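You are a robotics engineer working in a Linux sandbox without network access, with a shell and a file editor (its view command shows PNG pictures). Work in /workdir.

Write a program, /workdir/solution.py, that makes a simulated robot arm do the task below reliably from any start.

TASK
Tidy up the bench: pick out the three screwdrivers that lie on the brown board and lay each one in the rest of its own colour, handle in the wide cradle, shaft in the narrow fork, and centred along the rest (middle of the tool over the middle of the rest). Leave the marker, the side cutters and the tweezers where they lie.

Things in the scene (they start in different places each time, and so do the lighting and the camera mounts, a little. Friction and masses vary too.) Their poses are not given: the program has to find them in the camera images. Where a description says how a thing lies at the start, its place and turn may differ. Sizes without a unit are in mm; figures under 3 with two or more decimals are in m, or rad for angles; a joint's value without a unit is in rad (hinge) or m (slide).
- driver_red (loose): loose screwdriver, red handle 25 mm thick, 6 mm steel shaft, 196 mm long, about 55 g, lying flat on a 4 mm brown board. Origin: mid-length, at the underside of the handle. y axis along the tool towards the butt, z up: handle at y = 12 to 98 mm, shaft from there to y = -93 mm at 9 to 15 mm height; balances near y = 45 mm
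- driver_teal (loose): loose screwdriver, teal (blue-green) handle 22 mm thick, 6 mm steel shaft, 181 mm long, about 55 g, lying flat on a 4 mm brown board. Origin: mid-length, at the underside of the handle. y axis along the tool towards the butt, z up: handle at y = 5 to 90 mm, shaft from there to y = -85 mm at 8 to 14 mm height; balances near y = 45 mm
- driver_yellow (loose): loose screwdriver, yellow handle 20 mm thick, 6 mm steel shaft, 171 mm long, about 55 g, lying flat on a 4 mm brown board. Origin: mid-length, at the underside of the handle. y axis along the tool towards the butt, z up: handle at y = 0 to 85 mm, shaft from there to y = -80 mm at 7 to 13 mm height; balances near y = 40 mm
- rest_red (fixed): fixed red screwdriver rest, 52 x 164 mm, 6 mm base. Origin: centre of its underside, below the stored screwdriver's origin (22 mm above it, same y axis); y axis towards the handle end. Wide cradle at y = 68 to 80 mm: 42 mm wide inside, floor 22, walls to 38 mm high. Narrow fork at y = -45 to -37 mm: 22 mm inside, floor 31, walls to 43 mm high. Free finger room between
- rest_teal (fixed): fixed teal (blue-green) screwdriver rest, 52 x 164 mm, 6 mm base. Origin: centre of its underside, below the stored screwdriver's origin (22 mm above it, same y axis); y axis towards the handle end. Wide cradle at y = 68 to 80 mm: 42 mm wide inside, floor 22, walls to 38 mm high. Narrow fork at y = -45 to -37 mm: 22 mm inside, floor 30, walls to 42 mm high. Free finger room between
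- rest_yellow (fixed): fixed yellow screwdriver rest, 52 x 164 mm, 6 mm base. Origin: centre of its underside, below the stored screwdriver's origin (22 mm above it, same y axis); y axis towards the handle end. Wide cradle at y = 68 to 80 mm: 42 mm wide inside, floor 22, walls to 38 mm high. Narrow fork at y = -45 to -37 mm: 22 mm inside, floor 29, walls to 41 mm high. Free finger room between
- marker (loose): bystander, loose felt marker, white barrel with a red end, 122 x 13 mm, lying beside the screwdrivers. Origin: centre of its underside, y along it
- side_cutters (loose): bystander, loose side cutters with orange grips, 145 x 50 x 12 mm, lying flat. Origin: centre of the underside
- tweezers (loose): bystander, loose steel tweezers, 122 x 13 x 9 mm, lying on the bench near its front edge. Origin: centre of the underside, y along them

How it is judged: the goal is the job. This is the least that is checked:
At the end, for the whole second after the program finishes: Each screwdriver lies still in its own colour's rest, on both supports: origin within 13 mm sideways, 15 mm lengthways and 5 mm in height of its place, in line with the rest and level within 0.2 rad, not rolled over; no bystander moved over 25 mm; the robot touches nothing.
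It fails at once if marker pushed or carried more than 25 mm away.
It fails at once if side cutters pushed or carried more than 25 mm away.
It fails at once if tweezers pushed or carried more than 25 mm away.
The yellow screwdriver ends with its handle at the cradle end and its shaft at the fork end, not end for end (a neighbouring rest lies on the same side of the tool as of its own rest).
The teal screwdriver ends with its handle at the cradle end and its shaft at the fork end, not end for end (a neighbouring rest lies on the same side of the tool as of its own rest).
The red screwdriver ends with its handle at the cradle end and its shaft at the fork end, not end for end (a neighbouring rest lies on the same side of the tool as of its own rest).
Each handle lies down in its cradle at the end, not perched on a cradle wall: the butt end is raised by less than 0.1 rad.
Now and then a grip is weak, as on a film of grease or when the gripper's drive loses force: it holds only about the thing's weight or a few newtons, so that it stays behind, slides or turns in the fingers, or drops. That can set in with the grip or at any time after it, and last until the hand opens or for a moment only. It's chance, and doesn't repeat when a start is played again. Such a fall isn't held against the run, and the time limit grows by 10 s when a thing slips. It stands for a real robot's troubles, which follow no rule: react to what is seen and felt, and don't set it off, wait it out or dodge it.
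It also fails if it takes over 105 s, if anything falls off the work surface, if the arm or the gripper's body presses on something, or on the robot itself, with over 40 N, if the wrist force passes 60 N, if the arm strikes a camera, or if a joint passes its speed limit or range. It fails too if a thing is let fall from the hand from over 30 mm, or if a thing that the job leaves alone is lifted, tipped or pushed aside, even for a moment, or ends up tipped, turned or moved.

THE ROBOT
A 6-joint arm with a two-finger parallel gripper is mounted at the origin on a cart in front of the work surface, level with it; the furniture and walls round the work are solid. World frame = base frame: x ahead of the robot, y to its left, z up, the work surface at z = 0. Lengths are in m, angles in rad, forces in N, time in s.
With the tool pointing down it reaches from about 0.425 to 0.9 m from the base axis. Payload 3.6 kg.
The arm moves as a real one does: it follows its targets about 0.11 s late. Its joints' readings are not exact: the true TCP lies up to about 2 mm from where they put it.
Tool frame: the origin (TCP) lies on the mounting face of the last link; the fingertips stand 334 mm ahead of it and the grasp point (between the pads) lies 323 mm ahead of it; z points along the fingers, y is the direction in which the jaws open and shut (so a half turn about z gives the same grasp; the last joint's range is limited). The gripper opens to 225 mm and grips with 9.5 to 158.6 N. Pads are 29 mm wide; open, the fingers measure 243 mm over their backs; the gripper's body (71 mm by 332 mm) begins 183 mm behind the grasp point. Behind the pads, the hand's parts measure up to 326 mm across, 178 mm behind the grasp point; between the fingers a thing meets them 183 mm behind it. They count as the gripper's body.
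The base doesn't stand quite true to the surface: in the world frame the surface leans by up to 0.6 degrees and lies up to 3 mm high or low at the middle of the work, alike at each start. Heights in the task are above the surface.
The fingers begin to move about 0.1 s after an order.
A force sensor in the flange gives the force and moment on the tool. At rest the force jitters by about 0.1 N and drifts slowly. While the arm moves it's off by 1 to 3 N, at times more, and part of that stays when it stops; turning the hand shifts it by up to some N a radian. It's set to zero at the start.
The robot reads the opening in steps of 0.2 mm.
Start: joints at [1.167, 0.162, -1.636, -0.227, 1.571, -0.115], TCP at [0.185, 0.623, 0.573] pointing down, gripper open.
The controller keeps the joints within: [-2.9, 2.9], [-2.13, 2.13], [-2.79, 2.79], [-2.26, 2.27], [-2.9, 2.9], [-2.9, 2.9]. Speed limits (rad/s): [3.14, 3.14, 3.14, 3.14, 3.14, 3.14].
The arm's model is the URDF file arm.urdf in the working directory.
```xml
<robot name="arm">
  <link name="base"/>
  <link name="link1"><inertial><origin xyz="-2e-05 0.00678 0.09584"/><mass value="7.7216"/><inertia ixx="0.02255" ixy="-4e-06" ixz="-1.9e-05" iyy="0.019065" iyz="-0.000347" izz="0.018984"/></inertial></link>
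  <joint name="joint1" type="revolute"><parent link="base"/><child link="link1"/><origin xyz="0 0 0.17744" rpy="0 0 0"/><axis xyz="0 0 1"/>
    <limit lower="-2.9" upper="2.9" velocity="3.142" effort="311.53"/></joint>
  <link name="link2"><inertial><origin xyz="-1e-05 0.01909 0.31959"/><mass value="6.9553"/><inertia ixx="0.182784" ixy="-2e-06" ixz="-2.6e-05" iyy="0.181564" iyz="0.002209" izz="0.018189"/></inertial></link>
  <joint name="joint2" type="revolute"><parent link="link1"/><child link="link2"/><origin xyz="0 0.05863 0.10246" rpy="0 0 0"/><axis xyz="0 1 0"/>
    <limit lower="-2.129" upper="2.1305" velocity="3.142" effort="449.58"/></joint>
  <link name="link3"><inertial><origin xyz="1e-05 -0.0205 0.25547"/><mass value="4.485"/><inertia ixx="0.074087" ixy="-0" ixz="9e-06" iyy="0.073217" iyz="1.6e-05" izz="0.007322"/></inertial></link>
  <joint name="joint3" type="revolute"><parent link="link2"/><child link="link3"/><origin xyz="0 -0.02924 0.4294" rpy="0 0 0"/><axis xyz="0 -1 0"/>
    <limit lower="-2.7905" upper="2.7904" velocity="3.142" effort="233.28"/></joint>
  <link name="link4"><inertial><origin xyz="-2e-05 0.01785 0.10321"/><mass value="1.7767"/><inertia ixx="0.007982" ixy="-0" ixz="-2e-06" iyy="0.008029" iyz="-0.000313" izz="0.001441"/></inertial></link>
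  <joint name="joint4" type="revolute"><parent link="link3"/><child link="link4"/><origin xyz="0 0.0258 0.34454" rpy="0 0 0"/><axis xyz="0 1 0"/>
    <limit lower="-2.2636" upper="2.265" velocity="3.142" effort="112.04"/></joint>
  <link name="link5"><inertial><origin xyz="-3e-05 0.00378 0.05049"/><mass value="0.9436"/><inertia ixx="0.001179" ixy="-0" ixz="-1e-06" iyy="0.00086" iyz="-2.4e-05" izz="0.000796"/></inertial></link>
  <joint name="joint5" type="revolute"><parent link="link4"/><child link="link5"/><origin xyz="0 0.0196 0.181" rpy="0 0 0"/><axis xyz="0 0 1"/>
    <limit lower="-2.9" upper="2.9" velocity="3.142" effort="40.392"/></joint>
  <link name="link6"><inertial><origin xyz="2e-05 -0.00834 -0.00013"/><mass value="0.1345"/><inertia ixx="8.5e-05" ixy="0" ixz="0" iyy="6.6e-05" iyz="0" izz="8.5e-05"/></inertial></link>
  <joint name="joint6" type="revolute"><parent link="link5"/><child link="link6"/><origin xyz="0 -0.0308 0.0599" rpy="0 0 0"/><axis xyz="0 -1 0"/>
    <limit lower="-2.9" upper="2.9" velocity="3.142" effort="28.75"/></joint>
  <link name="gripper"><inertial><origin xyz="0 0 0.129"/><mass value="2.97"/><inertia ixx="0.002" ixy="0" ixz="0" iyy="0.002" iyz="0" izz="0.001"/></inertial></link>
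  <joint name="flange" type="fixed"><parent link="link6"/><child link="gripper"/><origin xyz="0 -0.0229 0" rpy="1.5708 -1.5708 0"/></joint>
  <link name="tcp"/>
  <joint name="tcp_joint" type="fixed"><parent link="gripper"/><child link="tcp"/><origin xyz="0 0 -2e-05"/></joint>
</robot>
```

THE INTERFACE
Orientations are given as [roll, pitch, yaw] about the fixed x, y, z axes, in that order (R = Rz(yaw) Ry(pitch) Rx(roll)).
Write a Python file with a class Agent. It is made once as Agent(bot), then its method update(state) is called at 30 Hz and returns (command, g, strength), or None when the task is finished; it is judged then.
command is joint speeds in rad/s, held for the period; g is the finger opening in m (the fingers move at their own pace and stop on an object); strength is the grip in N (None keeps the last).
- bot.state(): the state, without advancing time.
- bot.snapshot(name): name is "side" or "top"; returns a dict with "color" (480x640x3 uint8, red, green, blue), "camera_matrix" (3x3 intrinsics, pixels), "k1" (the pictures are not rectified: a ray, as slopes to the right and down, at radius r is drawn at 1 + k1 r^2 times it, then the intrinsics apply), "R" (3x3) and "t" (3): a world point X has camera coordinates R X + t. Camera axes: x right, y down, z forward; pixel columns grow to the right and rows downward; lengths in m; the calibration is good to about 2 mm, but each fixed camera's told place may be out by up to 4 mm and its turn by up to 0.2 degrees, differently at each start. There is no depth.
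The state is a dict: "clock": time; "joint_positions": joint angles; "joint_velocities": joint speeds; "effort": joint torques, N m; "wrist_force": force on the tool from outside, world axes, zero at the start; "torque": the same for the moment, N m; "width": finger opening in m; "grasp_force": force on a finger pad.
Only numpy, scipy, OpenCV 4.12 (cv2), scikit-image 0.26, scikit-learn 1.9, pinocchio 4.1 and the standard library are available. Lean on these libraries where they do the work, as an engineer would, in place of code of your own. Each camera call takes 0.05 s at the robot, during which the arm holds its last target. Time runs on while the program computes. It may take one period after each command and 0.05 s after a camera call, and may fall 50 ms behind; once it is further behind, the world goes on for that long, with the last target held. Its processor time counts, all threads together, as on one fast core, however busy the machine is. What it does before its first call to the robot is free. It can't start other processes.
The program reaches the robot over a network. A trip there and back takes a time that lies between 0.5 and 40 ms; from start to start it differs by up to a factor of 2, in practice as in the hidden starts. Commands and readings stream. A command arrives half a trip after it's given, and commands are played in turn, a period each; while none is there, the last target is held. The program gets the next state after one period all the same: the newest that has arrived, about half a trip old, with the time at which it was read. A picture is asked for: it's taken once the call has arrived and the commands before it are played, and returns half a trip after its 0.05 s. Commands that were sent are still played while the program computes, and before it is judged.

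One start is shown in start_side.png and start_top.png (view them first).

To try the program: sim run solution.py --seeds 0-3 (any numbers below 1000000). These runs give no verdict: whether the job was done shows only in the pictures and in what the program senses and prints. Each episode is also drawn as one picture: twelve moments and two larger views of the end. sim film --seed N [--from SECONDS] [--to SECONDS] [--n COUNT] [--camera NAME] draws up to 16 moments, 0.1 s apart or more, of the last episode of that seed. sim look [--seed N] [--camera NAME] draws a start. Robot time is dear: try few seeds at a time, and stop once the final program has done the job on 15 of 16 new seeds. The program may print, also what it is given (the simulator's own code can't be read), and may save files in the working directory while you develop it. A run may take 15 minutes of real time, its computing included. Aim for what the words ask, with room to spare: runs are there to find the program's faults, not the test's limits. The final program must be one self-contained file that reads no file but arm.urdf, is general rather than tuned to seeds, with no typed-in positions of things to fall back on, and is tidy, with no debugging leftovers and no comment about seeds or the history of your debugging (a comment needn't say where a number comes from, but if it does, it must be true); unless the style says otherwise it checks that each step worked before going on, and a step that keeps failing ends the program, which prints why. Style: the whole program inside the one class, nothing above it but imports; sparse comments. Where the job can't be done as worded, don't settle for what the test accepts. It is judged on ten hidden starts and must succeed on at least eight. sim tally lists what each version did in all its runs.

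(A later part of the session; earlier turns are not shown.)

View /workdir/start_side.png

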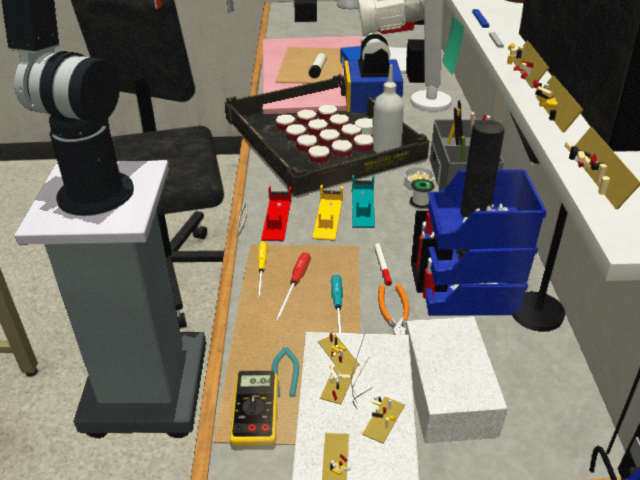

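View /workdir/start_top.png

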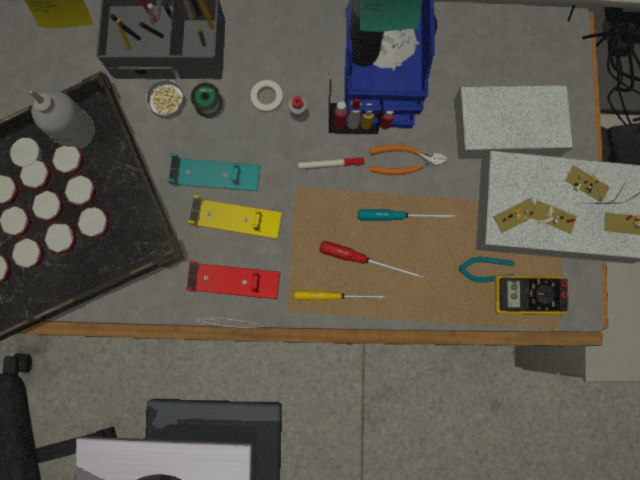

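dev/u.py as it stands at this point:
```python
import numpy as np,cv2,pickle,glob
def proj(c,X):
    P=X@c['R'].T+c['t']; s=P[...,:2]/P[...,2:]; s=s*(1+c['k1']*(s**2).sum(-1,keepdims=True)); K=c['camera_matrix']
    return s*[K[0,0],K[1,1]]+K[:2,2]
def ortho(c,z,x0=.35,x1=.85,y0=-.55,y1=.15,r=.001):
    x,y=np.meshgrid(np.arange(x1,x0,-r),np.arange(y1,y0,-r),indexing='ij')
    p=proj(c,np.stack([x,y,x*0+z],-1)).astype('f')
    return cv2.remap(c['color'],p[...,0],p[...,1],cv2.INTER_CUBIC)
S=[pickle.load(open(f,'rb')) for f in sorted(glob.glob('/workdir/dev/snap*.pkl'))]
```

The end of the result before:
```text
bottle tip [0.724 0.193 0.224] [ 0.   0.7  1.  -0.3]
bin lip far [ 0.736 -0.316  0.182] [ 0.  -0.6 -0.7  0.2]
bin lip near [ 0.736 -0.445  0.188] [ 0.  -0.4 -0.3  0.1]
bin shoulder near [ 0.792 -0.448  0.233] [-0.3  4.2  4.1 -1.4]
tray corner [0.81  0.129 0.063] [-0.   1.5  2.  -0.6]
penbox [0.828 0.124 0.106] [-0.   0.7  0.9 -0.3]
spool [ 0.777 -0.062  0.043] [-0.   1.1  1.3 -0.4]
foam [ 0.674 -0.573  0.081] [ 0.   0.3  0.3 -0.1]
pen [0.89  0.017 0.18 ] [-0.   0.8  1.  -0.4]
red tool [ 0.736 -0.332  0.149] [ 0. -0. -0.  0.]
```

```bash
cd /workdir; cat > solution.py <<'E'
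import itertools

import cv2
import numpy as np
import pinocchio as pin
from scipy.optimize import differential_evolution, minimize
from scipy.spatial.transform import Rotation


class Agent:
    """Lays three screwdrivers in their rests.

    A tool pose is (x, y, z, heading, pitch): the point on its axis at mid-length and the
    direction towards the butt. A rest pose is (x, y, heading). A hand pose is
    (x, y, z, heading, lean): the grasp point, the direction along the pads, and a lean about it.
    """

    DT = 1 / 30
    CAMERAS = ("top", "side")
    TOOLS = {
        "red": dict(radius=0.0125, neck=0.012, butt=0.098, grip=0.043, fork=0.031),
        "teal": dict(radius=0.011, neck=0.005, butt=0.090, grip=0.043, fork=0.030),
        "yellow": dict(radius=0.010, neck=0.000, butt=0.085, grip=0.040, fork=0.029),
    }
    BOARD = 0.004
    CRADLE = 0.022
    REACH = 0.323
    TIP = 0.011

    def __init__(self, bot):
        cv2.setNumThreads(1)
        self.bot = bot

    # ---- pictures ----

    @staticmethod
    def project(view, points):
        local = points @ view["R"].T + view["t"]
        slope = local[..., :2] / local[..., 2:]
        slope = slope * (1 + view["k1"] * (slope**2).sum(-1, keepdims=True))
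        K = view["camera_matrix"]
        return slope * [K[0, 0], K[1, 1]] + K[:2, 2]

    @staticmethod
    def unproject(view, pixels, z):
        distortion = np.array([view["k1"], 0, 0, 0])
        slope = cv2.undistortPoints(np.float64(pixels)[:, None], view["camera_matrix"], distortion)[:, 0]
        rays = np.c_[slope, np.ones(len(slope))] @ view["R"]
        return view["eye"] + rays * (z - view["eye"][2]) / rays[:, 2:]

    @staticmethod
    def sample(image, pixels):
        return cv2.remap(image, np.float32(pixels), None, cv2.INTER_LINEAR)

    def look(self):
        views = {}
        for name in self.CAMERAS:
            view = dict(self.bot.snapshot(name), name=name)
            r, g, b = cv2.split(np.float32(view["color"]))
            value = np.maximum(np.maximum(r, g), b)
            scale = value + 10
            view["red"] = np.clip(((r - np.maximum(g, b)) / scale - 0.30) / 0.25, 0, 1)
            view["yellow"] = np.clip(((np.minimum(r, g) - b) / scale - 0.38) / 0.25, 0, 1)
            view["teal"] = np.clip(((np.minimum(g, b) - r) / scale - 0.08) / 0.35, 0, 1)
            view["blue"] = (b - np.maximum(r, g)) / scale > 0.35
            view["value"] = value / np.median(value)
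            view["white"] = np.minimum(np.minimum(r, g), b) / np.median(value)
            self.shift_camera(view, self.camera_shift[name])
            views[name] = view
        return views

    @staticmethod
    def shift_camera(view, shift):
        view["t"] = view["t"] - view["R"] @ shift
        view["eye"] = -view["R"].T @ view["t"]

    # ---- rests ----

    def rest_boxes(self, colour):
        """(x range, y range, z range, whether it shows the rest's colour), in drawing order."""
        fork = self.TOOLS[colour]["fork"]
        cradle_y, fork_y = (0.068, 0.080), (-0.045, -0.037)
        return [
            ((-0.026, 0.026), (-0.082, 0.082), (0, 0.006), 1),
            ((-0.026, 0.026), cradle_y, (0, 0.019), 1),
            ((-0.021, 0.021), cradle_y, (0.019, self.CRADLE), 0),
            ((-0.026, -0.021), cradle_y, (0, 0.038), 1),
            ((0.021, 0.026), cradle_y, (0, 0.038), 1),
            ((-0.011, 0.011), fork_y, (0, fork), 1),
            ((-0.015, -0.011), fork_y, (0, fork + 0.012), 1),
            ((0.011, 0.015), fork_y, (0, fork + 0.012), 1),
        ]

    @staticmethod
    def frame(heading):
        """Columns: across, along, up."""
        c, s = np.cos(heading), np.sin(heading)
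        return np.array([[s, c, 0], [-c, s, 0], [0, 0, 1]])

    def fit_rest(self, view, colour, guess):
        boxes = self.rest_boxes(colour)
        corners = np.array([list(itertools.product(*box[:3])) for box in boxes])

        def outline(pose):
            return self.project(view, corners @ self.frame(pose[2]).T + [pose[0], pose[1], 0])

        pixels = outline(guess).reshape(-1, 2)
        low = np.maximum(pixels.min(0).astype(int) - 10, 0)
        high = pixels.max(0).astype(int) + 10
        seen = view[colour][low[1]:high[1], low[0]:high[0]]
        fine = 4

        def mismatch(pose):
            canvas = np.zeros(np.multiply(seen.shape, fine), np.uint8)
            for box, points in zip(boxes, outline(pose)):
                points = np.int32(((points - low + 0.5) * fine - 0.5) * 16)
                cv2.fillConvexPoly(canvas, cv2.convexHull(points), 255 * box[3], shift=4)
            drawn = cv2.resize(canvas, seen.shape[::-1], interpolation=cv2.INTER_AREA) / np.float32(255)
            return float(((drawn - seen) ** 2).sum() / drawn.sum())

        simplex = guess + np.vstack([np.zeros(3), np.diag([0.004, 0.004, 0.04])])
        fit = minimize(mismatch, guess, method="Nelder-Mead",
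                       options=dict(initial_simplex=simplex, xatol=3e-4, fatol=1e-3, maxfev=120))
        return fit.x, fit.fun

    def find_rest(self, view, colour):
        count, labels, stats, _ = cv2.connectedComponentsWithStats(np.uint8(view[colour] > 0.5))
        fits = []
        for label in np.flatnonzero(stats[1:, cv2.CC_STAT_AREA] > 800) + 1:
            points = self.unproject(view, np.argwhere(labels == label)[:, ::-1], 0.006)[:, :2]
            centre, size, angle = cv2.minAreaRect(np.float32(points))
            if abs(max(size) - 0.164) < 0.03 and abs(min(size) - 0.052) < 0.02:
                heading = np.radians(angle) + (size[1] > size[0]) * np.pi / 2
                fits += [self.fit_rest(view, colour, np.r_[centre, heading + turn]) for turn in (0, -np.pi)]
        pose, misfit = min(fits, key=lambda fit: fit[1], default=(None, 1))
        return pose if misfit < 0.25 else None

    def survey(self, views):
        """Finds the rests and shifts both cameras so that they agree on them."""
        top = [self.find_rest(views["top"], colour) for colour in self.TOOLS]
        if any(pose is None for pose in top):
            return False
        top = np.array(top)
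        fits = [self.fit_rest(views["side"], colour, pose) for colour, pose in zip(self.TOOLS, top)]
        side = np.array([f[0] for f in fits])
        print('survey', (side-top).round(4).tolist(), [round(f[1],3) for f in fits])
        gap = np.r_[np.median(side - top, axis=0)[:2], 0]
        side_weight = np.array([0.5, 0.25, 0])
        self.camera_shift = {"top": side_weight * gap, "side": (side_weight - 1) * gap}
        for name, view in views.items():
            self.shift_camera(view, self.camera_shift[name])
        self.rests = dict(zip(self.TOOLS, top + self.camera_shift["top"]))
        return True

    # ---- screwdrivers ----

    @staticmethod
    def axis(pose):
        heading, pitch = pose[..., 3], pose[..., 4]
        return np.stack([np.cos(heading) * np.cos(pitch), np.sin(heading) * np.cos(pitch), np.sin(pitch)], -1)

    def evidence(self, view, colour, poses):
        """How well handle, collar and shaft show at each of the poses, from 0 to 1."""
        tool = self.TOOLS[colour]
        radius, neck, butt = tool["radius"], tool["neck"], tool["butt"]
        along = self.axis(poses)
        across = np.cross(along, poses[:, :3] - view["eye"])
        across /= np.linalg.norm(across, axis=1, keepdims=True)

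        def read(image, lengths, offsets):
            length, offset = (a.ravel()[:, None] for a in np.meshgrid(lengths, offsets, indexing="ij"))
            points = poses[:, None, :3] + length * along[:, None] + offset * across[:, None]
            return self.sample(image, self.project(view, points)).reshape(len(poses), len(lengths), -1)

        paint = view[colour] - 0.5 * self.scenery[view["name"], colour]
        body = np.linspace(neck + 0.030, butt - 0.004, 6)
        inside = read(paint, body, [-radius + 0.003, 0, radius - 0.003]).mean((1, 2))
        beside = read(paint, body, [-radius - 0.003, radius + 0.003]).mean((1, 2))
        ends = read(paint, [neck + 0.006, neck + 0.016, butt + 0.008], [-0.003, 0.003]).mean(2)
        handle = 0.7 * (inside - 0.7 * beside) + 0.3 * (ends[:, :2].mean(1) - ends[:, 2])

        shade = read(view["value"], [neck - 0.005, neck, neck + 0.005], [-0.002, 0.002]).mean(2)
        collar = np.clip(1.5 * (1 - shade[:, 1] / (np.minimum(shade[:, 0], shade[:, 2]) + 0.01)), 0, 1)

        steel = read(view["white"], np.r_[np.linspace(neck - 0.008, -butt + 0.006, 12), -butt - 0.005],
                     [-0.005, 0, 0.005])
        ridge = np.tanh(2.5 * np.maximum(steel[..., 1] - np.maximum(steel[..., 0], steel[..., 2]), 0))
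        shaft = ridge[:, :-1].mean(1) - 0.15 * ridge[:, -1]
        return np.stack([handle, collar, shaft], 1)

    def score(self, views, colour, poses):
        return np.mean([self.evidence(view, colour, poses) @ [0.4, 0.15, 0.45] for view in views], 0)

    def fit_tool(self, views, colour, guess, spread):
        fit = differential_evolution(
            lambda poses: -self.score(views.values(), colour, poses.T),
            np.c_[guess - spread, guess + spread], x0=guess, popsize=16, maxiter=40, tol=0.002,
            recombination=0.9, polish=False, vectorized=True, updating="deferred", rng=0)
        return fit.x, -fit.fun

    def search_tool(self, views, colour):
        top, tool = views["top"], self.TOOLS[colour]
        solid = cv2.erode(np.uint8(cv2.blur(top[colour], (3, 3)) > 0.5), np.ones((3, 3), np.uint8))
        pixels = np.argwhere(solid[::2, ::2])[:, ::-1] * 2
        centres = self.unproject(top, pixels, 0.022)
        centres = centres[np.abs(np.hypot(centres[:, 0], centres[:, 1]) - 0.62) < 0.28]
        headings = np.linspace(-np.pi, np.pi, 90, endpoint=False)
        if not len(centres):
            return None, 0
        poses, scores = [], []
        for heading in headings:
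            batch = np.c_[centres, np.tile([heading, 0], (len(centres), 1))]
            batch[:, :3] -= (tool["neck"] + tool["butt"]) / 2 * self.axis(batch)
            poses.append(batch)
            scores.append(self.score([top], colour, batch))
        poses, scores = np.vstack(poses), np.concatenate(scores)
        fits = []
        for _ in range(3):
            guess = poses[np.argmax(scores)]
            fits.append(self.fit_tool(views, colour, guess, np.array([0.012, 0.012, 0.022, 0.08, 0.35])))
            near = np.linalg.norm(poses[:, :2] - guess[:2], axis=1) < 0.02
            scores[near & (np.cos(poses[:, 3] - guess[3]) > 0.95)] = -1
        return max(fits, key=lambda fit: fit[1])
E
cat > dev/t1.py <<'E'
import sys,time; sys.path.insert(0,'..')
from u import *
from solution import Agent
np.set_printoptions(precision=4,suppress=True,linewidth=150)
class B:
    def __init__(s,d): s.d=d
    def snapshot(s,n): return s.d[n]
T={}
for s in S:
    a=Agent(B(s)); a.camera_shift={n:np.zeros(3) for n in a.CAMERAS}
    t=time.time();v=a.look();print(a.survey(v),time.time()-t)
    a.scenery={(n,c):0 for n in a.CAMERAS for c in a.TOOLS}
    for c in a.TOOLS:
        t=time.time();p,sc=a.search_tool(v,c);print(c,a.rests[c],p,round(sc,2),[a.evidence(w,c,p[None])[0].round(2) for w in v.values()],round(time.time()-t,2))
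        l,o=np.meshgrid(np.arange(.11,-.11,-.00025),np.arange(-.03,.03,.00025))
        for k,P in(('t',np.r_[p[:3]]),('r',np.r_[a.rests[c][:2],.006])):
          F=a.frame(p[3] if k=='t' else a.rests[c][2])
          X=P+l[...,None]*F[:,1]+o[...,None]*F[:,0]
          T.setdefault(k+c,[]).append(a.sample(v['top']['color'],a.project(v['top'],X)))
im=np.vstack([np.hstack([np.mean(T[k+c],0) for k in 'tr']) for c in a.TOOLS])*1.3
for x in range(0,880,40): im[::4,x]=255; im[::4,x+880]=255
cv2.imwrite('a.png',im[...,::-1])
E
cd dev; OMP_NUM_THREADS=1 python t1.py
```

View /workdir/dev/a.png

```text
survey [[0.0051, -0.0097, 0.001], [0.0049, -0.0099, -0.0112], [0.0057, -0.0087, 0.0164]] [np.float64(0.059), np.float64(0.06), np.float64(0.072)]
True 0.12560367584228516
red [ 0.5404 -0.1282  1.7246] [ 0.5152 -0.411   0.0199  1.6974  0.0027] 0.91 [array([0.99, 0.95, 0.86], dtype=float32), array([0.95, 0.81, 0.86], dtype=float32)] 0.71
teal [ 0.6396 -0.1125  1.5337] [ 0.4568 -0.3887  0.0183  1.943   0.0029] 0.92 [array([0.95, 0.86, 0.89], dtype=float32), array([0.96, 0.89, 0.93], dtype=float32)] 0.65
yellow [ 0.432  -0.0991  1.5735] [ 0.5742 -0.3457  0.0145  1.9249  0.0227] 0.87 [array([0.9 , 0.79, 0.8 ], dtype=float32), array([0.96, 0.81, 0.88], dtype=float32)] 0.61
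survey [[-0.005, -0.0023, 0.0058], [-0.0046, -0.0006, 0.001], [-0.0036, 0.0009, 0.0198]] [np.float64(0.052), np.float64(0.054), np.float64(0.089)]
True 0.13084721565246582
red [ 0.6726 -0.1066  1.3921] [ 0.5133 -0.3944  0.0189  1.4962  0.0299] 0.95 [array([0.97, 0.92, 0.93], dtype=float32), array([0.95, 1.  , 0.97], dtype=float32)] 0.67
teal [ 0.5531 -0.1198  1.6451] [ 0.5808 -0.381   0.0169  1.4744  0.0319] 0.93 [array([0.99, 0.81, 0.89], dtype=float32), array([0.93, 0.85, 0.98], dtype=float32)] 0.65
yellow [ 0.4446 -0.1338  1.3868] [ 0.4631 -0.3646  0.0158  1.643   0.0267] 0.93 [array([0.91, 0.87, 0.9 ], dtype=float32), array([0.93, 0.98, 0.95], dtype=float32)] 0.56
survey [[0.002, -0.0045, -0.0054], [0.0017, -0.0063, -0.0068], [0.0036, -0.0046, 0.0165]] [np.float64(0.051), np.float64(0.063), np.float64(0.094)]
True 0.10976600646972656
red [ 0.5363 -0.1346  1.6007] [ 0.4288 -0.4061  0.0217  1.5291  0.017 ] 0.95 [array([0.93, 0.95, 0.93], dtype=float32), array([0.95, 1.  , 0.97], dtype=float32)] 0.65
teal [ 0.6746 -0.1057  1.451 ] [ 0.5723 -0.392   0.0192  1.7253  0.0153] 0.94 [array([0.99, 0.79, 0.91], dtype=float32), array([0.97, 0.92, 0.98], dtype=float32)] 0.57
yellow [ 0.431  -0.1386  1.5733] [ 0.5153 -0.3799  0.0168  1.78    0.0188] 0.91 [array([0.88, 0.84, 0.89], dtype=float32), array([0.94, 0.91, 0.98], dtype=float32)] 0.58
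survey [[-0.0022, 0.004, 0.0222], [-0.0017, 0.0028, 0.0265], [-0.0029, 0.0033, 0.0226]] [np.float64(0.143), np.float64(0.062), np.float64(0.068)]
True 0.11211657524108887
red [ 0.4365 -0.1316  1.4153] [ 0.4201 -0.3483  0.018   1.4008  0.0258] 0.94 [array([0.96, 0.95, 0.92], dtype=float32), array([0.95, 0.89, 0.96], dtype=float32)] 0.64
teal [ 0.5494 -0.1217  1.3954] [ 0.5769 -0.3641  0.0165  1.6262  0.0202] 0.94 [array([0.98, 0.82, 0.92], dtype=float32), array([0.98, 0.91, 0.97], dtype=float32)] 0.6
yellow [ 0.6372 -0.0834  1.4339] [ 0.5321 -0.4379  0.015   1.6864  0.0315] 0.85 [array([0.89, 0.9 , 0.87], dtype=float32), array([0.95, 1.  , 0.65], dtype=float32)] 0.53
survey [[0.0018, -0.0034, 0.0291], [0.0021, -0.0035, 0.0197], [0.0017, -0.0038, -0.0203]] [np.float64(0.069), np.float64(0.08), np.float64(0.111)]
True 0.12049198150634766
red [ 0.4241 -0.112   1.4078] [ 0.5174 -0.3638  0.0175  1.5008  0.0287] 0.92 [array([0.93, 0.87, 0.93], dtype=float32), array([0.95, 0.76, 0.96], dtype=float32)] 0.67
teal [ 0.5447 -0.1319  1.4459] [ 0.5813 -0.3519  0.0159  1.5518  0.029 ] 0.92 [array([0.99, 0.85, 0.9 ], dtype=float32), array([0.94, 0.72, 0.96], dtype=float32)] 0.65
yellow [ 0.6595 -0.0886  1.5677] [ 0.4192 -0.4661  0.0143  1.2683  0.0087] 0.89 [array([0.91, 0.77, 0.86], dtype=float32), array([0.91, 0.83, 0.93], dtype=float32)] 0.65
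survey [[-0.001, 0.0023, 0.0072], [-0.0014, 0.0031, 0.0199], [-0.0016, 0.0029, 0.0069]] [np.float64(0.048), np.float64(0.078), np.float64(0.068)]
True 0.11831021308898926
red [ 0.6835 -0.1062  1.4856] [ 0.5161 -0.4319  0.0168  1.6066  0.0412] 0.89 [array([0.98, 0.89, 0.94], dtype=float32), array([0.95, 1.  , 0.66], dtype=float32)] 0.63
teal [ 0.4286 -0.1035  1.4005] [ 0.5739 -0.3658  0.0157  1.7454  0.0212] 0.94 [array([0.98, 0.79, 0.91], dtype=float32), array([0.97, 0.91, 0.98], dtype=float32)] 0.66
yellow [ 0.5398 -0.1266  1.4681] [ 0.4147 -0.4329  0.0128  1.2661  0.0214] 0.92 [array([0.93, 0.77, 0.89], dtype=float32), array([0.98, 0.91, 0.94], dtype=float32)] 0.64
survey [[0.0026, 0.0019, -0.0083], [0.0044, 0.0035, 0.0147], [0.0022, 0.0025, -0.0145]] [np.float64(0.054), np.float64(0.057), np.float64(0.083)]
True 0.10579442977905273
red [ 0.6792 -0.1149  1.5236] [ 0.5843 -0.3369  0.0184  1.8429  0.0224] 0.91 [array([0.96, 0.8 , 0.84], dtype=float32), array([0.98, 0.89, 0.91], dtype=float32)] 0.67
teal [ 0.4368 -0.1268  1.5023] [ 0.4254 -0.3754  0.0177  1.3059  0.0052] 0.92 [array([0.92, 0.65, 0.91], dtype=float32), array([0.97, 0.96, 0.96], dtype=float32)] 0.67
yellow [ 0.561  -0.1241  1.6944] [ 0.5082 -0.4075  0.016   1.3937  0.0182] 0.89 [array([0.8 , 0.71, 0.89], dtype=float32), array([0.96, 0.91, 0.96], dtype=float32)] 0.57
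survey [[-0.0044, -0.0035, -0.0027], [-0.0048, -0.0018, 0.0008], [-0.0036, -0.0009, 0.0274]] [np.float64(0.066), np.float64(0.089), np.float64(0.095)]
True 0.11459207534790039
red [ 0.6636 -0.0824  1.468 ] [ 0.5526 -0.4318  0.0209  1.7406  0.0044] 0.89 [array([0.97, 0.9 , 0.9 ], dtype=float32), array([0.98, 0.88, 0.73], dtype=float32)] 0.75
teal [ 0.5393 -0.1203  1.679 ] [ 0.4049 -0.4436  0.0193  1.3365  0.0021] 0.94 [array([0.94, 0.83, 0.9 ], dtype=float32), array([0.96, 0.97, 0.97], dtype=float32)] 0.75
yellow [ 0.4422 -0.1201  1.4819] [ 0.4679 -0.4083  0.0161  1.3661  0.0216] 0.92 [array([0.86, 0.82, 0.92], dtype=float32), array([0.97, 0.86, 0.98], dtype=float32)] 0.68
[ WARN:0@17.654] global loadsave.cpp:1063 imwrite_ Unsupported depth image for selected encoder is fallbacked to CV_8U.
```

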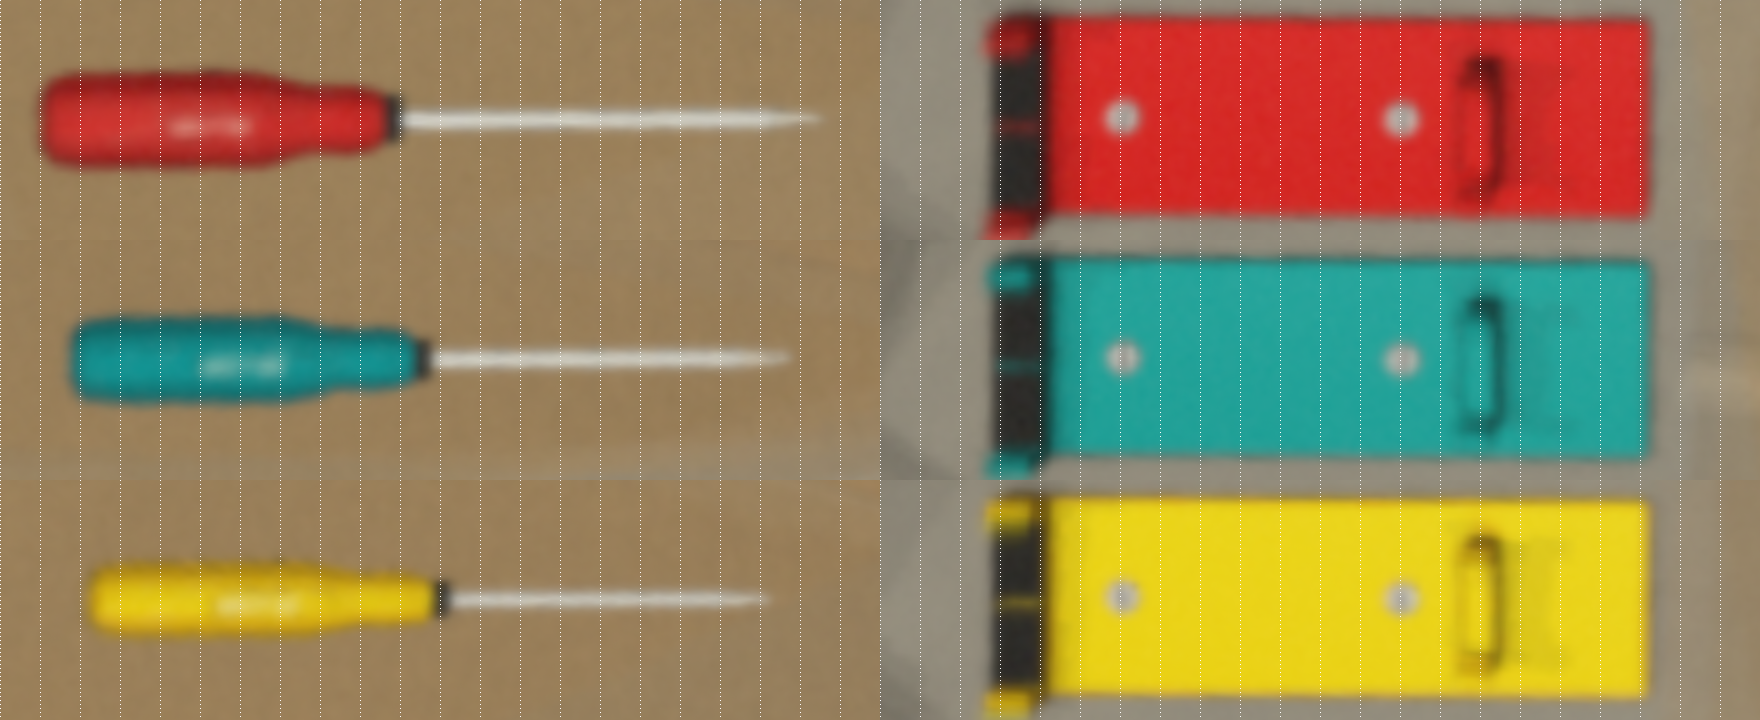

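```bash
cd /workdir; python - <<'E'
s=open('solution.py').read()
s=s.replace("[neck - 0.005, neck, neck + 0.005]","neck + np.array([-0.003, 0.002, 0.007])").replace("[neck + 0.006, neck + 0.016, butt + 0.008]","[neck + 0.008, neck + 0.018, butt + 0.006]").replace("butt - 0.004, 6)","butt - 0.006, 6)")
s=s.replace("        print('survey', (side-top).round(4).tolist(), [round(f[1],3) for f in fits])\n","")
s=s.replace('''        fits = [self.fit_rest(views["side"], colour, pose) for colour, pose in zip(self.TOOLS, top)]
        side = np.array([f[0] for f in fits])
''','''        side = np.array([self.fit_rest(views["side"], colour, pose)[0] for colour, pose in zip(self.TOOLS, top)])
''')
s=s.replace('''        simplex = guess + np.vstack([np.zeros(3), np.diag([0.004, 0.004, 0.04])])
        fit = minimize(mismatch, guess, method="Nelder-Mead",
                       options=dict(initial_simplex=simplex, xatol=3e-4, fatol=1e-3, maxfev=120))
        return fit.x, fit.fun
''','''        for step in (0.004, -0.0015):
            simplex = guess + step * np.vstack([np.zeros(3), np.diag([1, 1, 12])])
            fit = minimize(mismatch, guess, method="Nelder-Mead",
                           options=dict(initial_simplex=simplex, xatol=3e-4, fatol=1e-3, maxfev=100))
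            guess = fit.x
        return fit.x, fit.fun
''')
s=s.replace('''        self.bot = bot
''','''        self.bot = bot
        self.model = pin.buildModelFromUrdf("arm.urdf")
        self.data = self.model.createData()
        self.tcp = self.model.getFrameId("tcp")
        self.camera_shift = {name: np.zeros(3) for name in self.CAMERAS}
        self.scenery = dict.fromkeys(itertools.product(self.CAMERAS, self.TOOLS), 0)
        self.surface = 0.0
        self.state = bot.state()
        self.joints = np.array(self.state["joint_positions"])
        self.hand = self.hand_pose(self.joints)
        self.opening = self.state["width"]
        self.steps = self.job()

    def update(self, state):
        self.state = state
        speeds = next(self.steps, None)
        return None if speeds is None else (speeds, self.opening, self.STRENGTH)
''')
s=s.replace('''    TIP = 0.011
''','''    TIP = 0.011
    STRENGTH = 40.0
    CARRY = 0.066
    PARK = np.array([0.50, 0.10, 0.15, np.pi / 2, 0])
''')
s+='''
    # ---- arm ----

    def placement(self, hand):
        turn = Rotation.from_euler("xz", [np.pi + hand[4], hand[3]]).as_matrix()
        return pin.SE3(turn, hand[:3] - self.REACH * turn[:, 2])

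    def hand_pose(self, joints):
        pin.framesForwardKinematics(self.model, self.data, np.asarray(joints))
        tcp = self.data.oMf[self.tcp]
        roll, _, yaw = Rotation.from_matrix(tcp.rotation).as_euler("xyz")
        return np.r_[tcp.act(np.array([0, 0, self.REACH])), yaw, self.wrap(roll - np.pi)]

    @staticmethod
    def wrap(angle):
        return (angle + np.pi) % (2 * np.pi) - np.pi

    def solve(self, hand, joints):
        goal = self.placement(hand)
        for _ in range(20):
            pin.framesForwardKinematics(self.model, self.data, joints)
            error = pin.log6(self.data.oMf[self.tcp].actInv(goal)).vector
            if np.abs(error).max() < 1e-5:
                break
            jacobian = pin.computeFrameJacobian(self.model, self.data, joints, self.tcp)
            joints = joints + np.clip(np.linalg.lstsq(jacobian, error, rcond=1e-4)[0], -0.3, 0.3)
        return joints

    def step(self, hand):
        goal = np.clip(self.solve(hand, self.joints), self.model.lowerPositionLimit + 0.02,
                       self.model.upperPositionLimit - 0.02)
        speeds = (goal - self.joints) / self.DT
        speeds /= max(1, np.abs(speeds).max() / 2.2)
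        self.joints = self.joints + speeds * self.DT
        self.hand = np.array(hand)
        return speeds

    def wait(self, seconds):
        for _ in range(round(seconds / self.DT)):
            yield self.step(self.hand)

    def move(self, goal, speed=0.3, via=None, stop=lambda: False):
        """Moves the hand smoothly, bending towards `via`; False if `stop` cut the move short."""
        start = self.hand
        via = (start + goal) / 2 if via is None else via
        length = np.linalg.norm((via - start)[:3]) + np.linalg.norm((goal - via)[:3])
        turn = max(np.abs(goal - start)[3:] * [1, 3])
        seconds = max(length / speed, np.sqrt(length / speed), turn / 0.8, 0.2)
        for t in np.linspace(0, 1, int(seconds / self.DT) + 2)[1:]:
            if stop():
                return False
            s = t**3 * (10 - 15 * t + 6 * t**2)
            yield self.step((1 - s) ** 2 * start + 2 * s * (1 - s) * via + s**2 * goal)
        return True

    def at_height(self, z):
        return np.r_[self.hand[:2], z, self.hand[3:]]

    def feel_down(self, floor, speed, limit=3.0):
        """Lowers the hand slowly; returns the height at which it met something, or None."""
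        forces = []
        for _ in range(8):
            yield self.step(self.hand)
            forces.append(self.state["wrist_force"][2])
        rest_force = np.mean(forces[-3:])
        overrun = 0
        while overrun < 6:
            if self.state["wrist_force"][2] - rest_force > limit:
                height = self.hand_pose(self.state["joint_positions"])[2]
                yield self.step(self.at_height(height))
                return height
            overrun += self.hand[2] <= floor
            yield self.step(self.at_height(max(floor, self.hand[2] - speed * self.DT)))
        return None

    def set_fingers(self, opening):
        self.opening = opening
        widths = []
        while len(widths) < 10 or (np.ptp(widths[-4:]) > 0.0003 and len(widths) < 90):
            yield self.step(self.hand)
            widths.append(self.state["width"])

    # ---- job ----

    def job(self):
        views = self.look()
        self.survey(views)
        tools = {c: self.search_tool(views, c)[0] for c in self.TOOLS}
        for name, view in views.items():
            for colour, pose in tools.items():
                ends = pose[:3] + np.outer([-0.01, 0.1], self.axis(pose))
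                a, b = np.int32(self.project(view, ends))
                self.scenery[name, colour] = cv2.line(view[colour].copy(), a, b, 0, 26)
        self.opening = 0.05
        yield from self.move(self.PARK)
        for colour in sorted(self.TOOLS, key=lambda c: -self.rests[c][0]):
            pose, tool, rest = tools[colour], self.TOOLS[colour], self.rests[colour]
            r = tool["radius"]
            grip = pose[:3] + tool["grip"] * self.axis(pose)
            lean = np.clip((grip[0] + 0.166 - 0.722) / 0.19, 0, 0.2) * -1
            self.opening = 2 * r + 0.024
            yield from self.move(np.r_[grip[:2], 0.09, pose[3], lean])
            yield from self.move(self.at_height(self.BOARD + self.TIP + 0.011), 0.15)
            z = yield from self.feel_down(self.BOARD + self.TIP - 0.008, 0.012)
            print(colour, pose.round(4), 'lean', lean, 'touch', z, self.state['clock'])
            yield from self.move(self.at_height(z + 0.002))
            yield from self.set_fingers(0)
            print('width', self.state['width'], self.state['grasp_force'], self.state['wrist_force'], self.state['clock'])
            dz = self.hand[2] - self.BOARD
            yield from self.move(self.at_height(self.CARRY + dz), 0.15)
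            goal = np.r_[rest[:2] + tool["grip"] * self.frame(rest[2])[:2, 1], self.hand[2], rest[2], 0]
            via = (self.hand + goal) / 2
            via[0] = min(via[0], self.hand[0])
            yield from self.move(goal, 0.2, via)
            yield from self.wait(0.25)
            expect = np.r_[rest[:2], self.CARRY + r, rest[2], 0]
            views = self.look()
            p, sc = self.fit_tool(views, colour, expect, np.array([0.012, 0.012, 0.012, 0.08, 0.2]))
            print('held', (p - expect).round(4), sc, [self.evidence(w, colour, p[None])[0].round(2) for w in views.values()], self.state['width'])
            yield from self.move(self.at_height(self.CRADLE + dz + 0.008), 0.06)
            z = yield from self.feel_down(self.CRADLE + dz - 0.008, 0.012)
            print('seat', z and z - self.CRADLE - dz, self.state['clock'])
            yield from self.set_fingers(2 * r + 0.02)
            yield from self.move(self.at_height(0.1), 0.15)
        yield from self.move(self.PARK)
        yield from self.wait(0.25)
        views = self.look()
        for colour, rest in self.rests.items():
            expect = np.r_[rest[:2], self.CRADLE + self.TOOLS[colour]['radius'], rest[2], 0]
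            p, sc = self.search_tool(views, colour)
            print('end', colour, (p - expect).round(4), sc, [self.evidence(w, colour, p[None])[0].round(2) for w in views.values()])
'''
open('solution.py','w').write(s)
E
cat > dev/mk.sh <<'E'
cd /workdir
cp solution.py dev/run.py
cat >> dev/run.py <<'F'

import pickle, os, time
np.set_printoptions(precision=4,suppress=True,linewidth=160)
Base = Agent
class Bot:
    def __init__(s,b,log): s.b=b; s.log=log
    def state(s): return s.b.state()
    def snapshot(s,n):
        d=s.b.snapshot(n); s.log['pics'].append((n,len(s.log['trace']),d)); return d
class Agent(Base):
    def __init__(s,bot):
        s.log=dict(pics=[],trace=[]); s.tag=f'{int(time.time())%100000}_{os.getpid()}_{os.urandom(1).hex()}'
        super().__init__(Bot(bot,s.log)); print('log',s.tag)
    def update(s,st):
        r=super().update(st)
        s.log['trace'].append(np.r_[st['clock'],s.hand,s.hand_pose(st['joint_positions']),st['wrist_force'],st['torque'],st['width'],st['grasp_force'],s.opening])
        if r is None: pickle.dump(s.log,open(f'dev/log_{s.tag}.pkl','wb'))
        return r
F
E
python - <<'E'
import numpy as np
from scipy.spatial.transform import Rotation as R
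print(R.from_euler('xz',[np.pi-.2,np.pi/2]).as_matrix()[:,2])
E
```

```text
[ 1.98669331e-01 -1.38777878e-17 -9.80066578e-01]
```

```bash
cd /workdir; bash dev/mk.sh; time sim run dev/run.py --seeds 0; ls pics
```

```text
seed 0: stopped at 8.57 s: the force at the wrist passed 60 N (8.57 s, 2.22 s of it while the program computed)
  peaks (forces smoothed over 0.04 s; joint_speed as a share of its limit): {'wrist_N': 60.34, 'joint_speed': 0.44}
  printed:
    log 19754_1172_ff
    red [ 0.5131 -0.3965  0.0186  1.5005  0.0662] lean -0.0 touch 0.012180760144326341 8.1917
seed 0 drawn, picture: /workdir/pics/film_9_0.png
1 run
film_9_0.png
look_1.png
look_2.png
look_3.png

real	0m10.481s
user	0m0.022s
sys	0m0.009s
```

```bash
cd /workdir; sim film --seed 0 --from 7.4 --to 8.57 --n 6
```

View /workdir/pics/film_9_0.png

```text
picture: /workdir/pics/part_0_0.png
```

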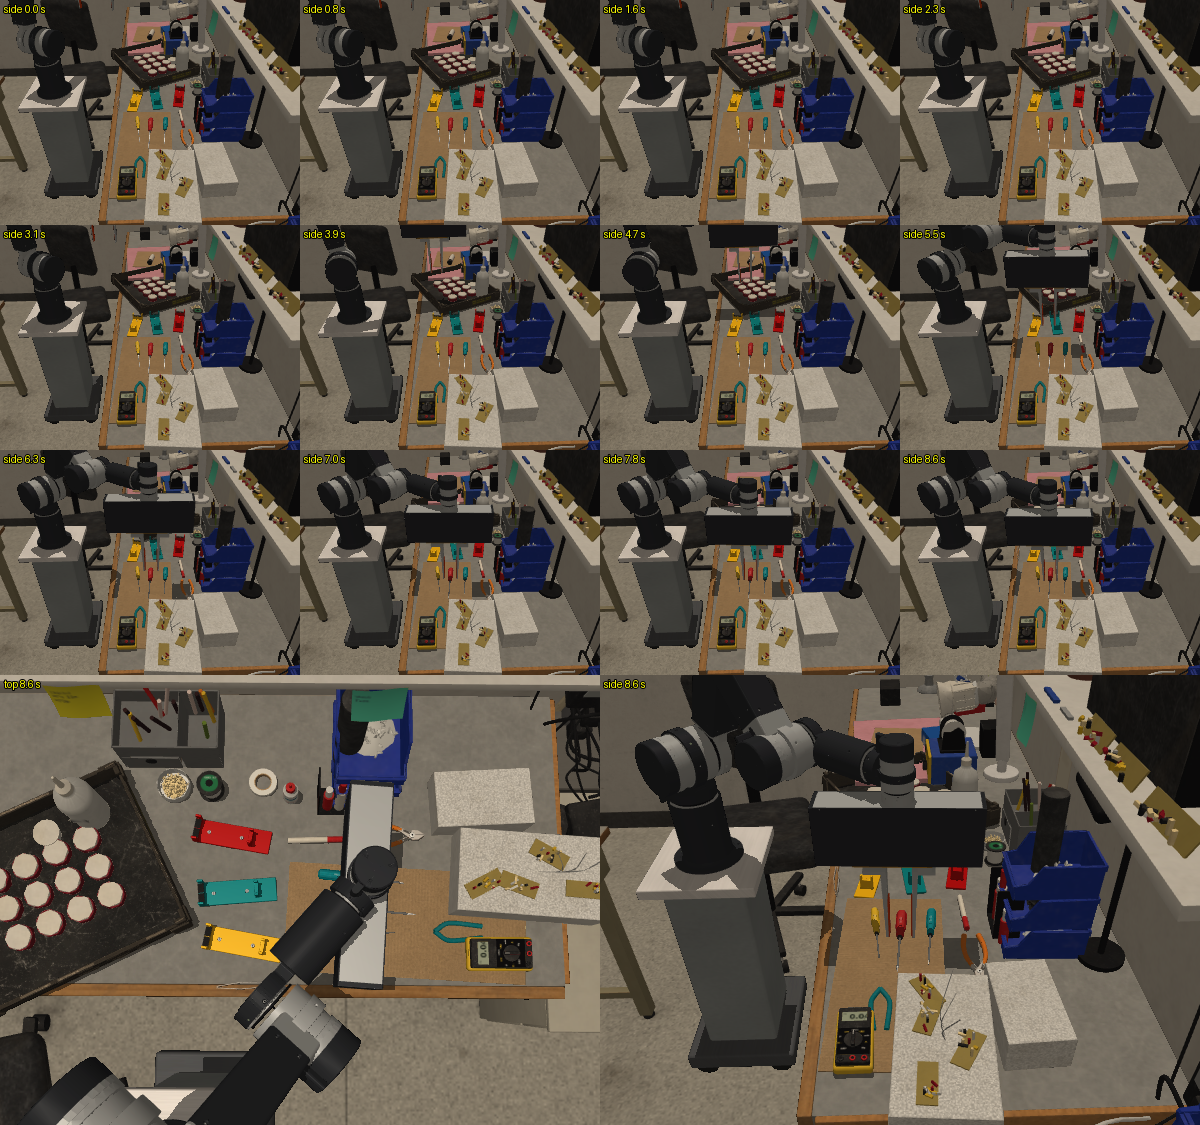

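```bash
cd /workdir; sed -e 's/self.TIP - 0.008, 0.012)/self.TIP - 0.008, 0.004)/' -e 's/dz - 0.008, 0.012)/dz - 0.008, 0.006)/' -i solution.py; bash dev/mk.sh; cat >> dev/run.py <<'E'
        if 8<st['clock']<11 and s.hand[2]<.0175: print(s.log['trace'][-1][[0,3,8,11,12,13,17,18]])
        return r
E
python - <<'E'
s=open('/workdir/dev/run.py').read().replace("'wb'))\n        return r\n","'wb'))\n");open('/workdir/dev/run.py','w').write(s)
E
sim run dev/run.py --seeds 0
```

```text
seed 0: ran (48.73 s, 4.28 s of it while the program computed)
  peaks (forces smoothed over 0.04 s; joint_speed as a share of its limit): {'wrist_N': 45.78, 'joint_speed': 0.44}
  printed:
    log 19782_1234_3d
    [ 8.95    0.0175  0.0185 -1.9218  0.1902  0.6483  0.049   0.    ]
    [ 8.9833  0.0173  0.0184 -1.7008  0.0096  0.9203  0.049   0.    ]
    [ 9.0167  0.0172  0.0182 -1.5936  0.1453  0.8088  0.049   0.    ]
    [ 9.05    0.0171  0.0181 -1.7414 -0.1596  0.5543  0.049   0.    ]
    [ 9.0833  0.0169  0.018  -1.9545 -0.0504  0.7321  0.049   0.    ]
    [ 9.1167  0.0168  0.0178 -1.7048 -0.1861  0.541   0.049   0.    ]
    [ 9.15    0.0167  0.0177 -1.5522  0.0379  0.6632  0.049   0.    ]
    [ 9.1833  0.0165  0.0176 -1.7199  0.0448  0.755   0.049   0.    ]
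    [ 9.2167  0.0164  0.0174 -1.6821 -0.2381  0.6778  0.049   0.    ]
    [ 9.25    0.0163  0.0173 -1.6924  0.122   0.8621  0.049   0.    ]
    [ 9.2833  0.0161  0.0172 -1.534   0.0778  0.8278  0.049   0.    ]
    [ 9.3167  0.016   0.017  -1.5595  0.065   0.6192  0.049   0.    ]
    [ 9.35    0.0159  0.0169 -1.3027  0.0544  0.6708  0.049   0.    ]
    [ 9.3833  0.0157  0.0168 -1.3405  0.3292  0.637   0.049   0.    ]
    [ 9.4167  0.0156  0.0166 -1.4844  0.1098  0.6374  0.049   0.    ]
    [ 9.45    0.0155  0.0165 -1.5485  0.1663  0.6418  0.049   0.    ]
    [ 9.4833  0.0153  0.0164 -1.4566  0.0679  0.6843  0.049   0.    ]
    [ 9.5167  0.0152  0.0162 -1.5878  0.0334  0.4227  0.049   0.    ]
    [ 9.55    0.0151  0.0161 -1.444   0.1014  0.5833  0.049   0.    ]
    [ 9.5833  0.0149  0.016  -1.5069  0.0282  0.6253  0.049   0.    ]
    [ 9.6167  0.0148  0.0158 -1.3372  0.0046  0.6856  0.049   0.    ]
    [ 9.65    0.0147  0.0157 -1.4843 -0.2932  0.7712  0.049   0.    ]
    [ 9.6833  0.0145  0.0156 -1.4044 -0.148   0.6335  0.049   0.    ]
    [ 9.7167  0.0144  0.0154 -1.7142 -0.1657  0.4987  0.049   0.    ]
    [ 9.75    0.0143  0.0153 -1.6938 -0.3094  0.6061  0.049   0.    ]
    [ 9.7833  0.0141  0.0152 -1.5886 -0.151   0.5196  0.049   0.    ]
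    [ 9.8167  0.014   0.015  -1.3815 -0.0499  0.5151  0.049   0.    ]
    [ 9.85    0.0139  0.0149 -1.3215 -0.0175  0.9288  0.049   0.    ]
    [ 9.8833  0.0137  0.0148 -1.5064 -0.26    0.5543  0.049   0.    ]
    [ 9.9167  0.0136  0.0146 -1.5378  0.0061  0.7597  0.049   0.    ]
    [ 9.95    0.0135  0.0145 -1.5139 -0.0347  0.913   0.049   0.    ]
    [ 9.9833  0.0133  0.0144 -1.6814 -0.0125  0.6761  0.049   0.    ]
    [10.0167  0.0132  0.0142 -1.8885 -0.1188  0.7373  0.049   0.    ]
    [10.05    0.0131  0.0141 -1.7279 -0.002   0.5902  0.049   0.    ]
    [10.0833  0.0129  0.014  -1.4759  0.2401  0.6911  0.049   0.    ]
    [10.1167  0.0128  0.0138 -1.2101 -0.0269  0.7727  0.049   0.    ]
    [10.15    0.0127  0.0137 -1.3794  0.2371  0.6453  0.049   0.    ]
    [10.1833  0.0125  0.0136 -1.425   0.1788  0.6231  0.049   0.    ]
    [10.2167  0.0124  0.0134 -1.6882  0.028   0.7458  0.049   0.    ]
    [10.25    0.0123  0.0133 -1.7906  0.0385  0.9271  0.049   0.    ]
    [10.2833  0.0121  0.0132 -1.317   0.0595  0.6818  0.049   0.    ]
    [10.3167  0.012   0.013  -1.5188 -0.2326  0.6948  0.049   0.    ]
    [10.35    0.0119  0.0129 -1.4251 -0.199   0.6378  0.049   0.    ]
    [10.3833  0.0117  0.0128 -1.6231  0.0308  0.7139  0.049   0.    ]
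    [10.4167  0.0116  0.0126 -1.5683  0.0854  0.985   0.049   0.    ]
    [10.45    0.0115  0.0125 -1.4983  0.2901  0.5542  0.049   0.    ]
    [10.4833  0.0113  0.0124 -1.222   0.1939  0.7162  0.049   0.    ]
    [10.5167  0.0112  0.0122 -2.0343  0.9024  2.986   0.049   1.4855]
    [10.55    0.0122  0.0122 -5.2775  4.4225 10.0058  0.049   4.7301]
    red [ 0.5131 -0.3965  0.0186  1.5005  0.0662] lean -0.0 touch 0.012190802162188707 10.5833
    [10.5833  0.0122  0.0122 -7.2134  6.3084 14.1897  0.049   6.7824]
    [10.6167  0.0125  0.0122 -7.2621  6.5805 14.5623  0.049   6.8707]
    [10.65    0.0129  0.0122 -7.0251  6.582  14.429   0.049   6.8351]
    [10.6833  0.0135  0.0122 -6.9147  6.5552 14.2649  0.049   6.7796]
    [10.7167  0.0139  0.0122 -7.0057  6.4576 14.2921  0.049   6.7703]
    [10.75    0.0141  0.0122 -7.2512  6.5767 14.1909  0.049   6.7689]
    [10.7833  0.0142  0.0122 -7.018   6.2451 14.2461  0.049   6.7687]
    [10.8167  0.0142  0.0122 -7.0332  6.4945 14.111   0.049   6.7691]
    [10.85    0.0142  0.0122 -7.0309  6.5004 14.1439  0.049   6.7678]
    [10.8833  0.0142  0.0122 -7.0313  6.492  14.4359  0.049   6.7672]
    [10.9167  0.0142  0.0122 -6.9477  6.4607 14.2509  0.049   6.764 ]
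    [ 10.95     0.0142   0.0121 -27.6686  14.9264  33.1411   0.0482  16.3402]
    [ 10.9833   0.0142   0.012  -13.8266   4.3223  38.9184   0.0455  16.5249]
    width 0.02343 49.59796332703263 [-7.4849 -0.8503 21.9219] 11.2833
    held [0.0019 0.0019 0.0033 0.0103 0.0977] 0.5941610246896745 [array([0.15, 0.96, 0.7 ], dtype=float32), array([0.83, 0.58, 0.55], dtype=float32)] 0.02343
    seat -0.005605260125786807 17.7333
    teal [ 0.5805 -0.3831  0.017   1.4742  0.0369] lean -0.1508701112043668 touch 0.016353570414620877 23.5667
    width 0.02244 38.18011999797591 [-0.8055  0.0898 -0.2865] 24.2333
    held [ 0.0022 -0.      0.0048 -0.0069  0.0698] 0.6604207649827003 [array([0.07, 0.71, 0.86], dtype=float32), array([0.82, 0.68, 0.82], dtype=float32)] 0.02244
    seat -0.004081909201463934 30.0
    yellow [ 0.4633 -0.3665  0.0158  1.6416  0.0455] lean -0.0 touch 0.012467893388123763 36.7333
    width 0.018645 46.35677256745112 [-1.7012 -4.058  13.0747] 37.4333
    held [ 0.0025  0.002   0.003   0.0037 -0.0096] 0.47960761114954953 [array([0.07, 0.92, 0.84], dtype=float32), array([0.65, 0.56, 0.16], dtype=float32)] 0.018645
    seat -0.003914993002774961 42.95
    end red [ 0.0027  0.002  -0.0026  0.006   0.086 ] 0.8215301617980003 [array([0.64, 0.99, 0.91], dtype=float32), array([0.76, 0.79, 0.91], dtype=float32)]
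    end teal [ 0.002  -0.     -0.0012  0.0225  0.1048] 0.7716526091098785 [array([0.47, 0.81, 0.95], dtype=float32), array([0.7 , 0.76, 0.92], dtype=float32)]
    end yellow [0.0037 0.0008 0.0006 0.0062 0.0616] 0.7213265731930734 [array([0.39, 0.99, 0.83], dtype=float32), array([0.58, 0.73, 0.93], dtype=float32)]
seed 0 drawn, picture: /workdir/pics/film_10_0.png
1 run
```

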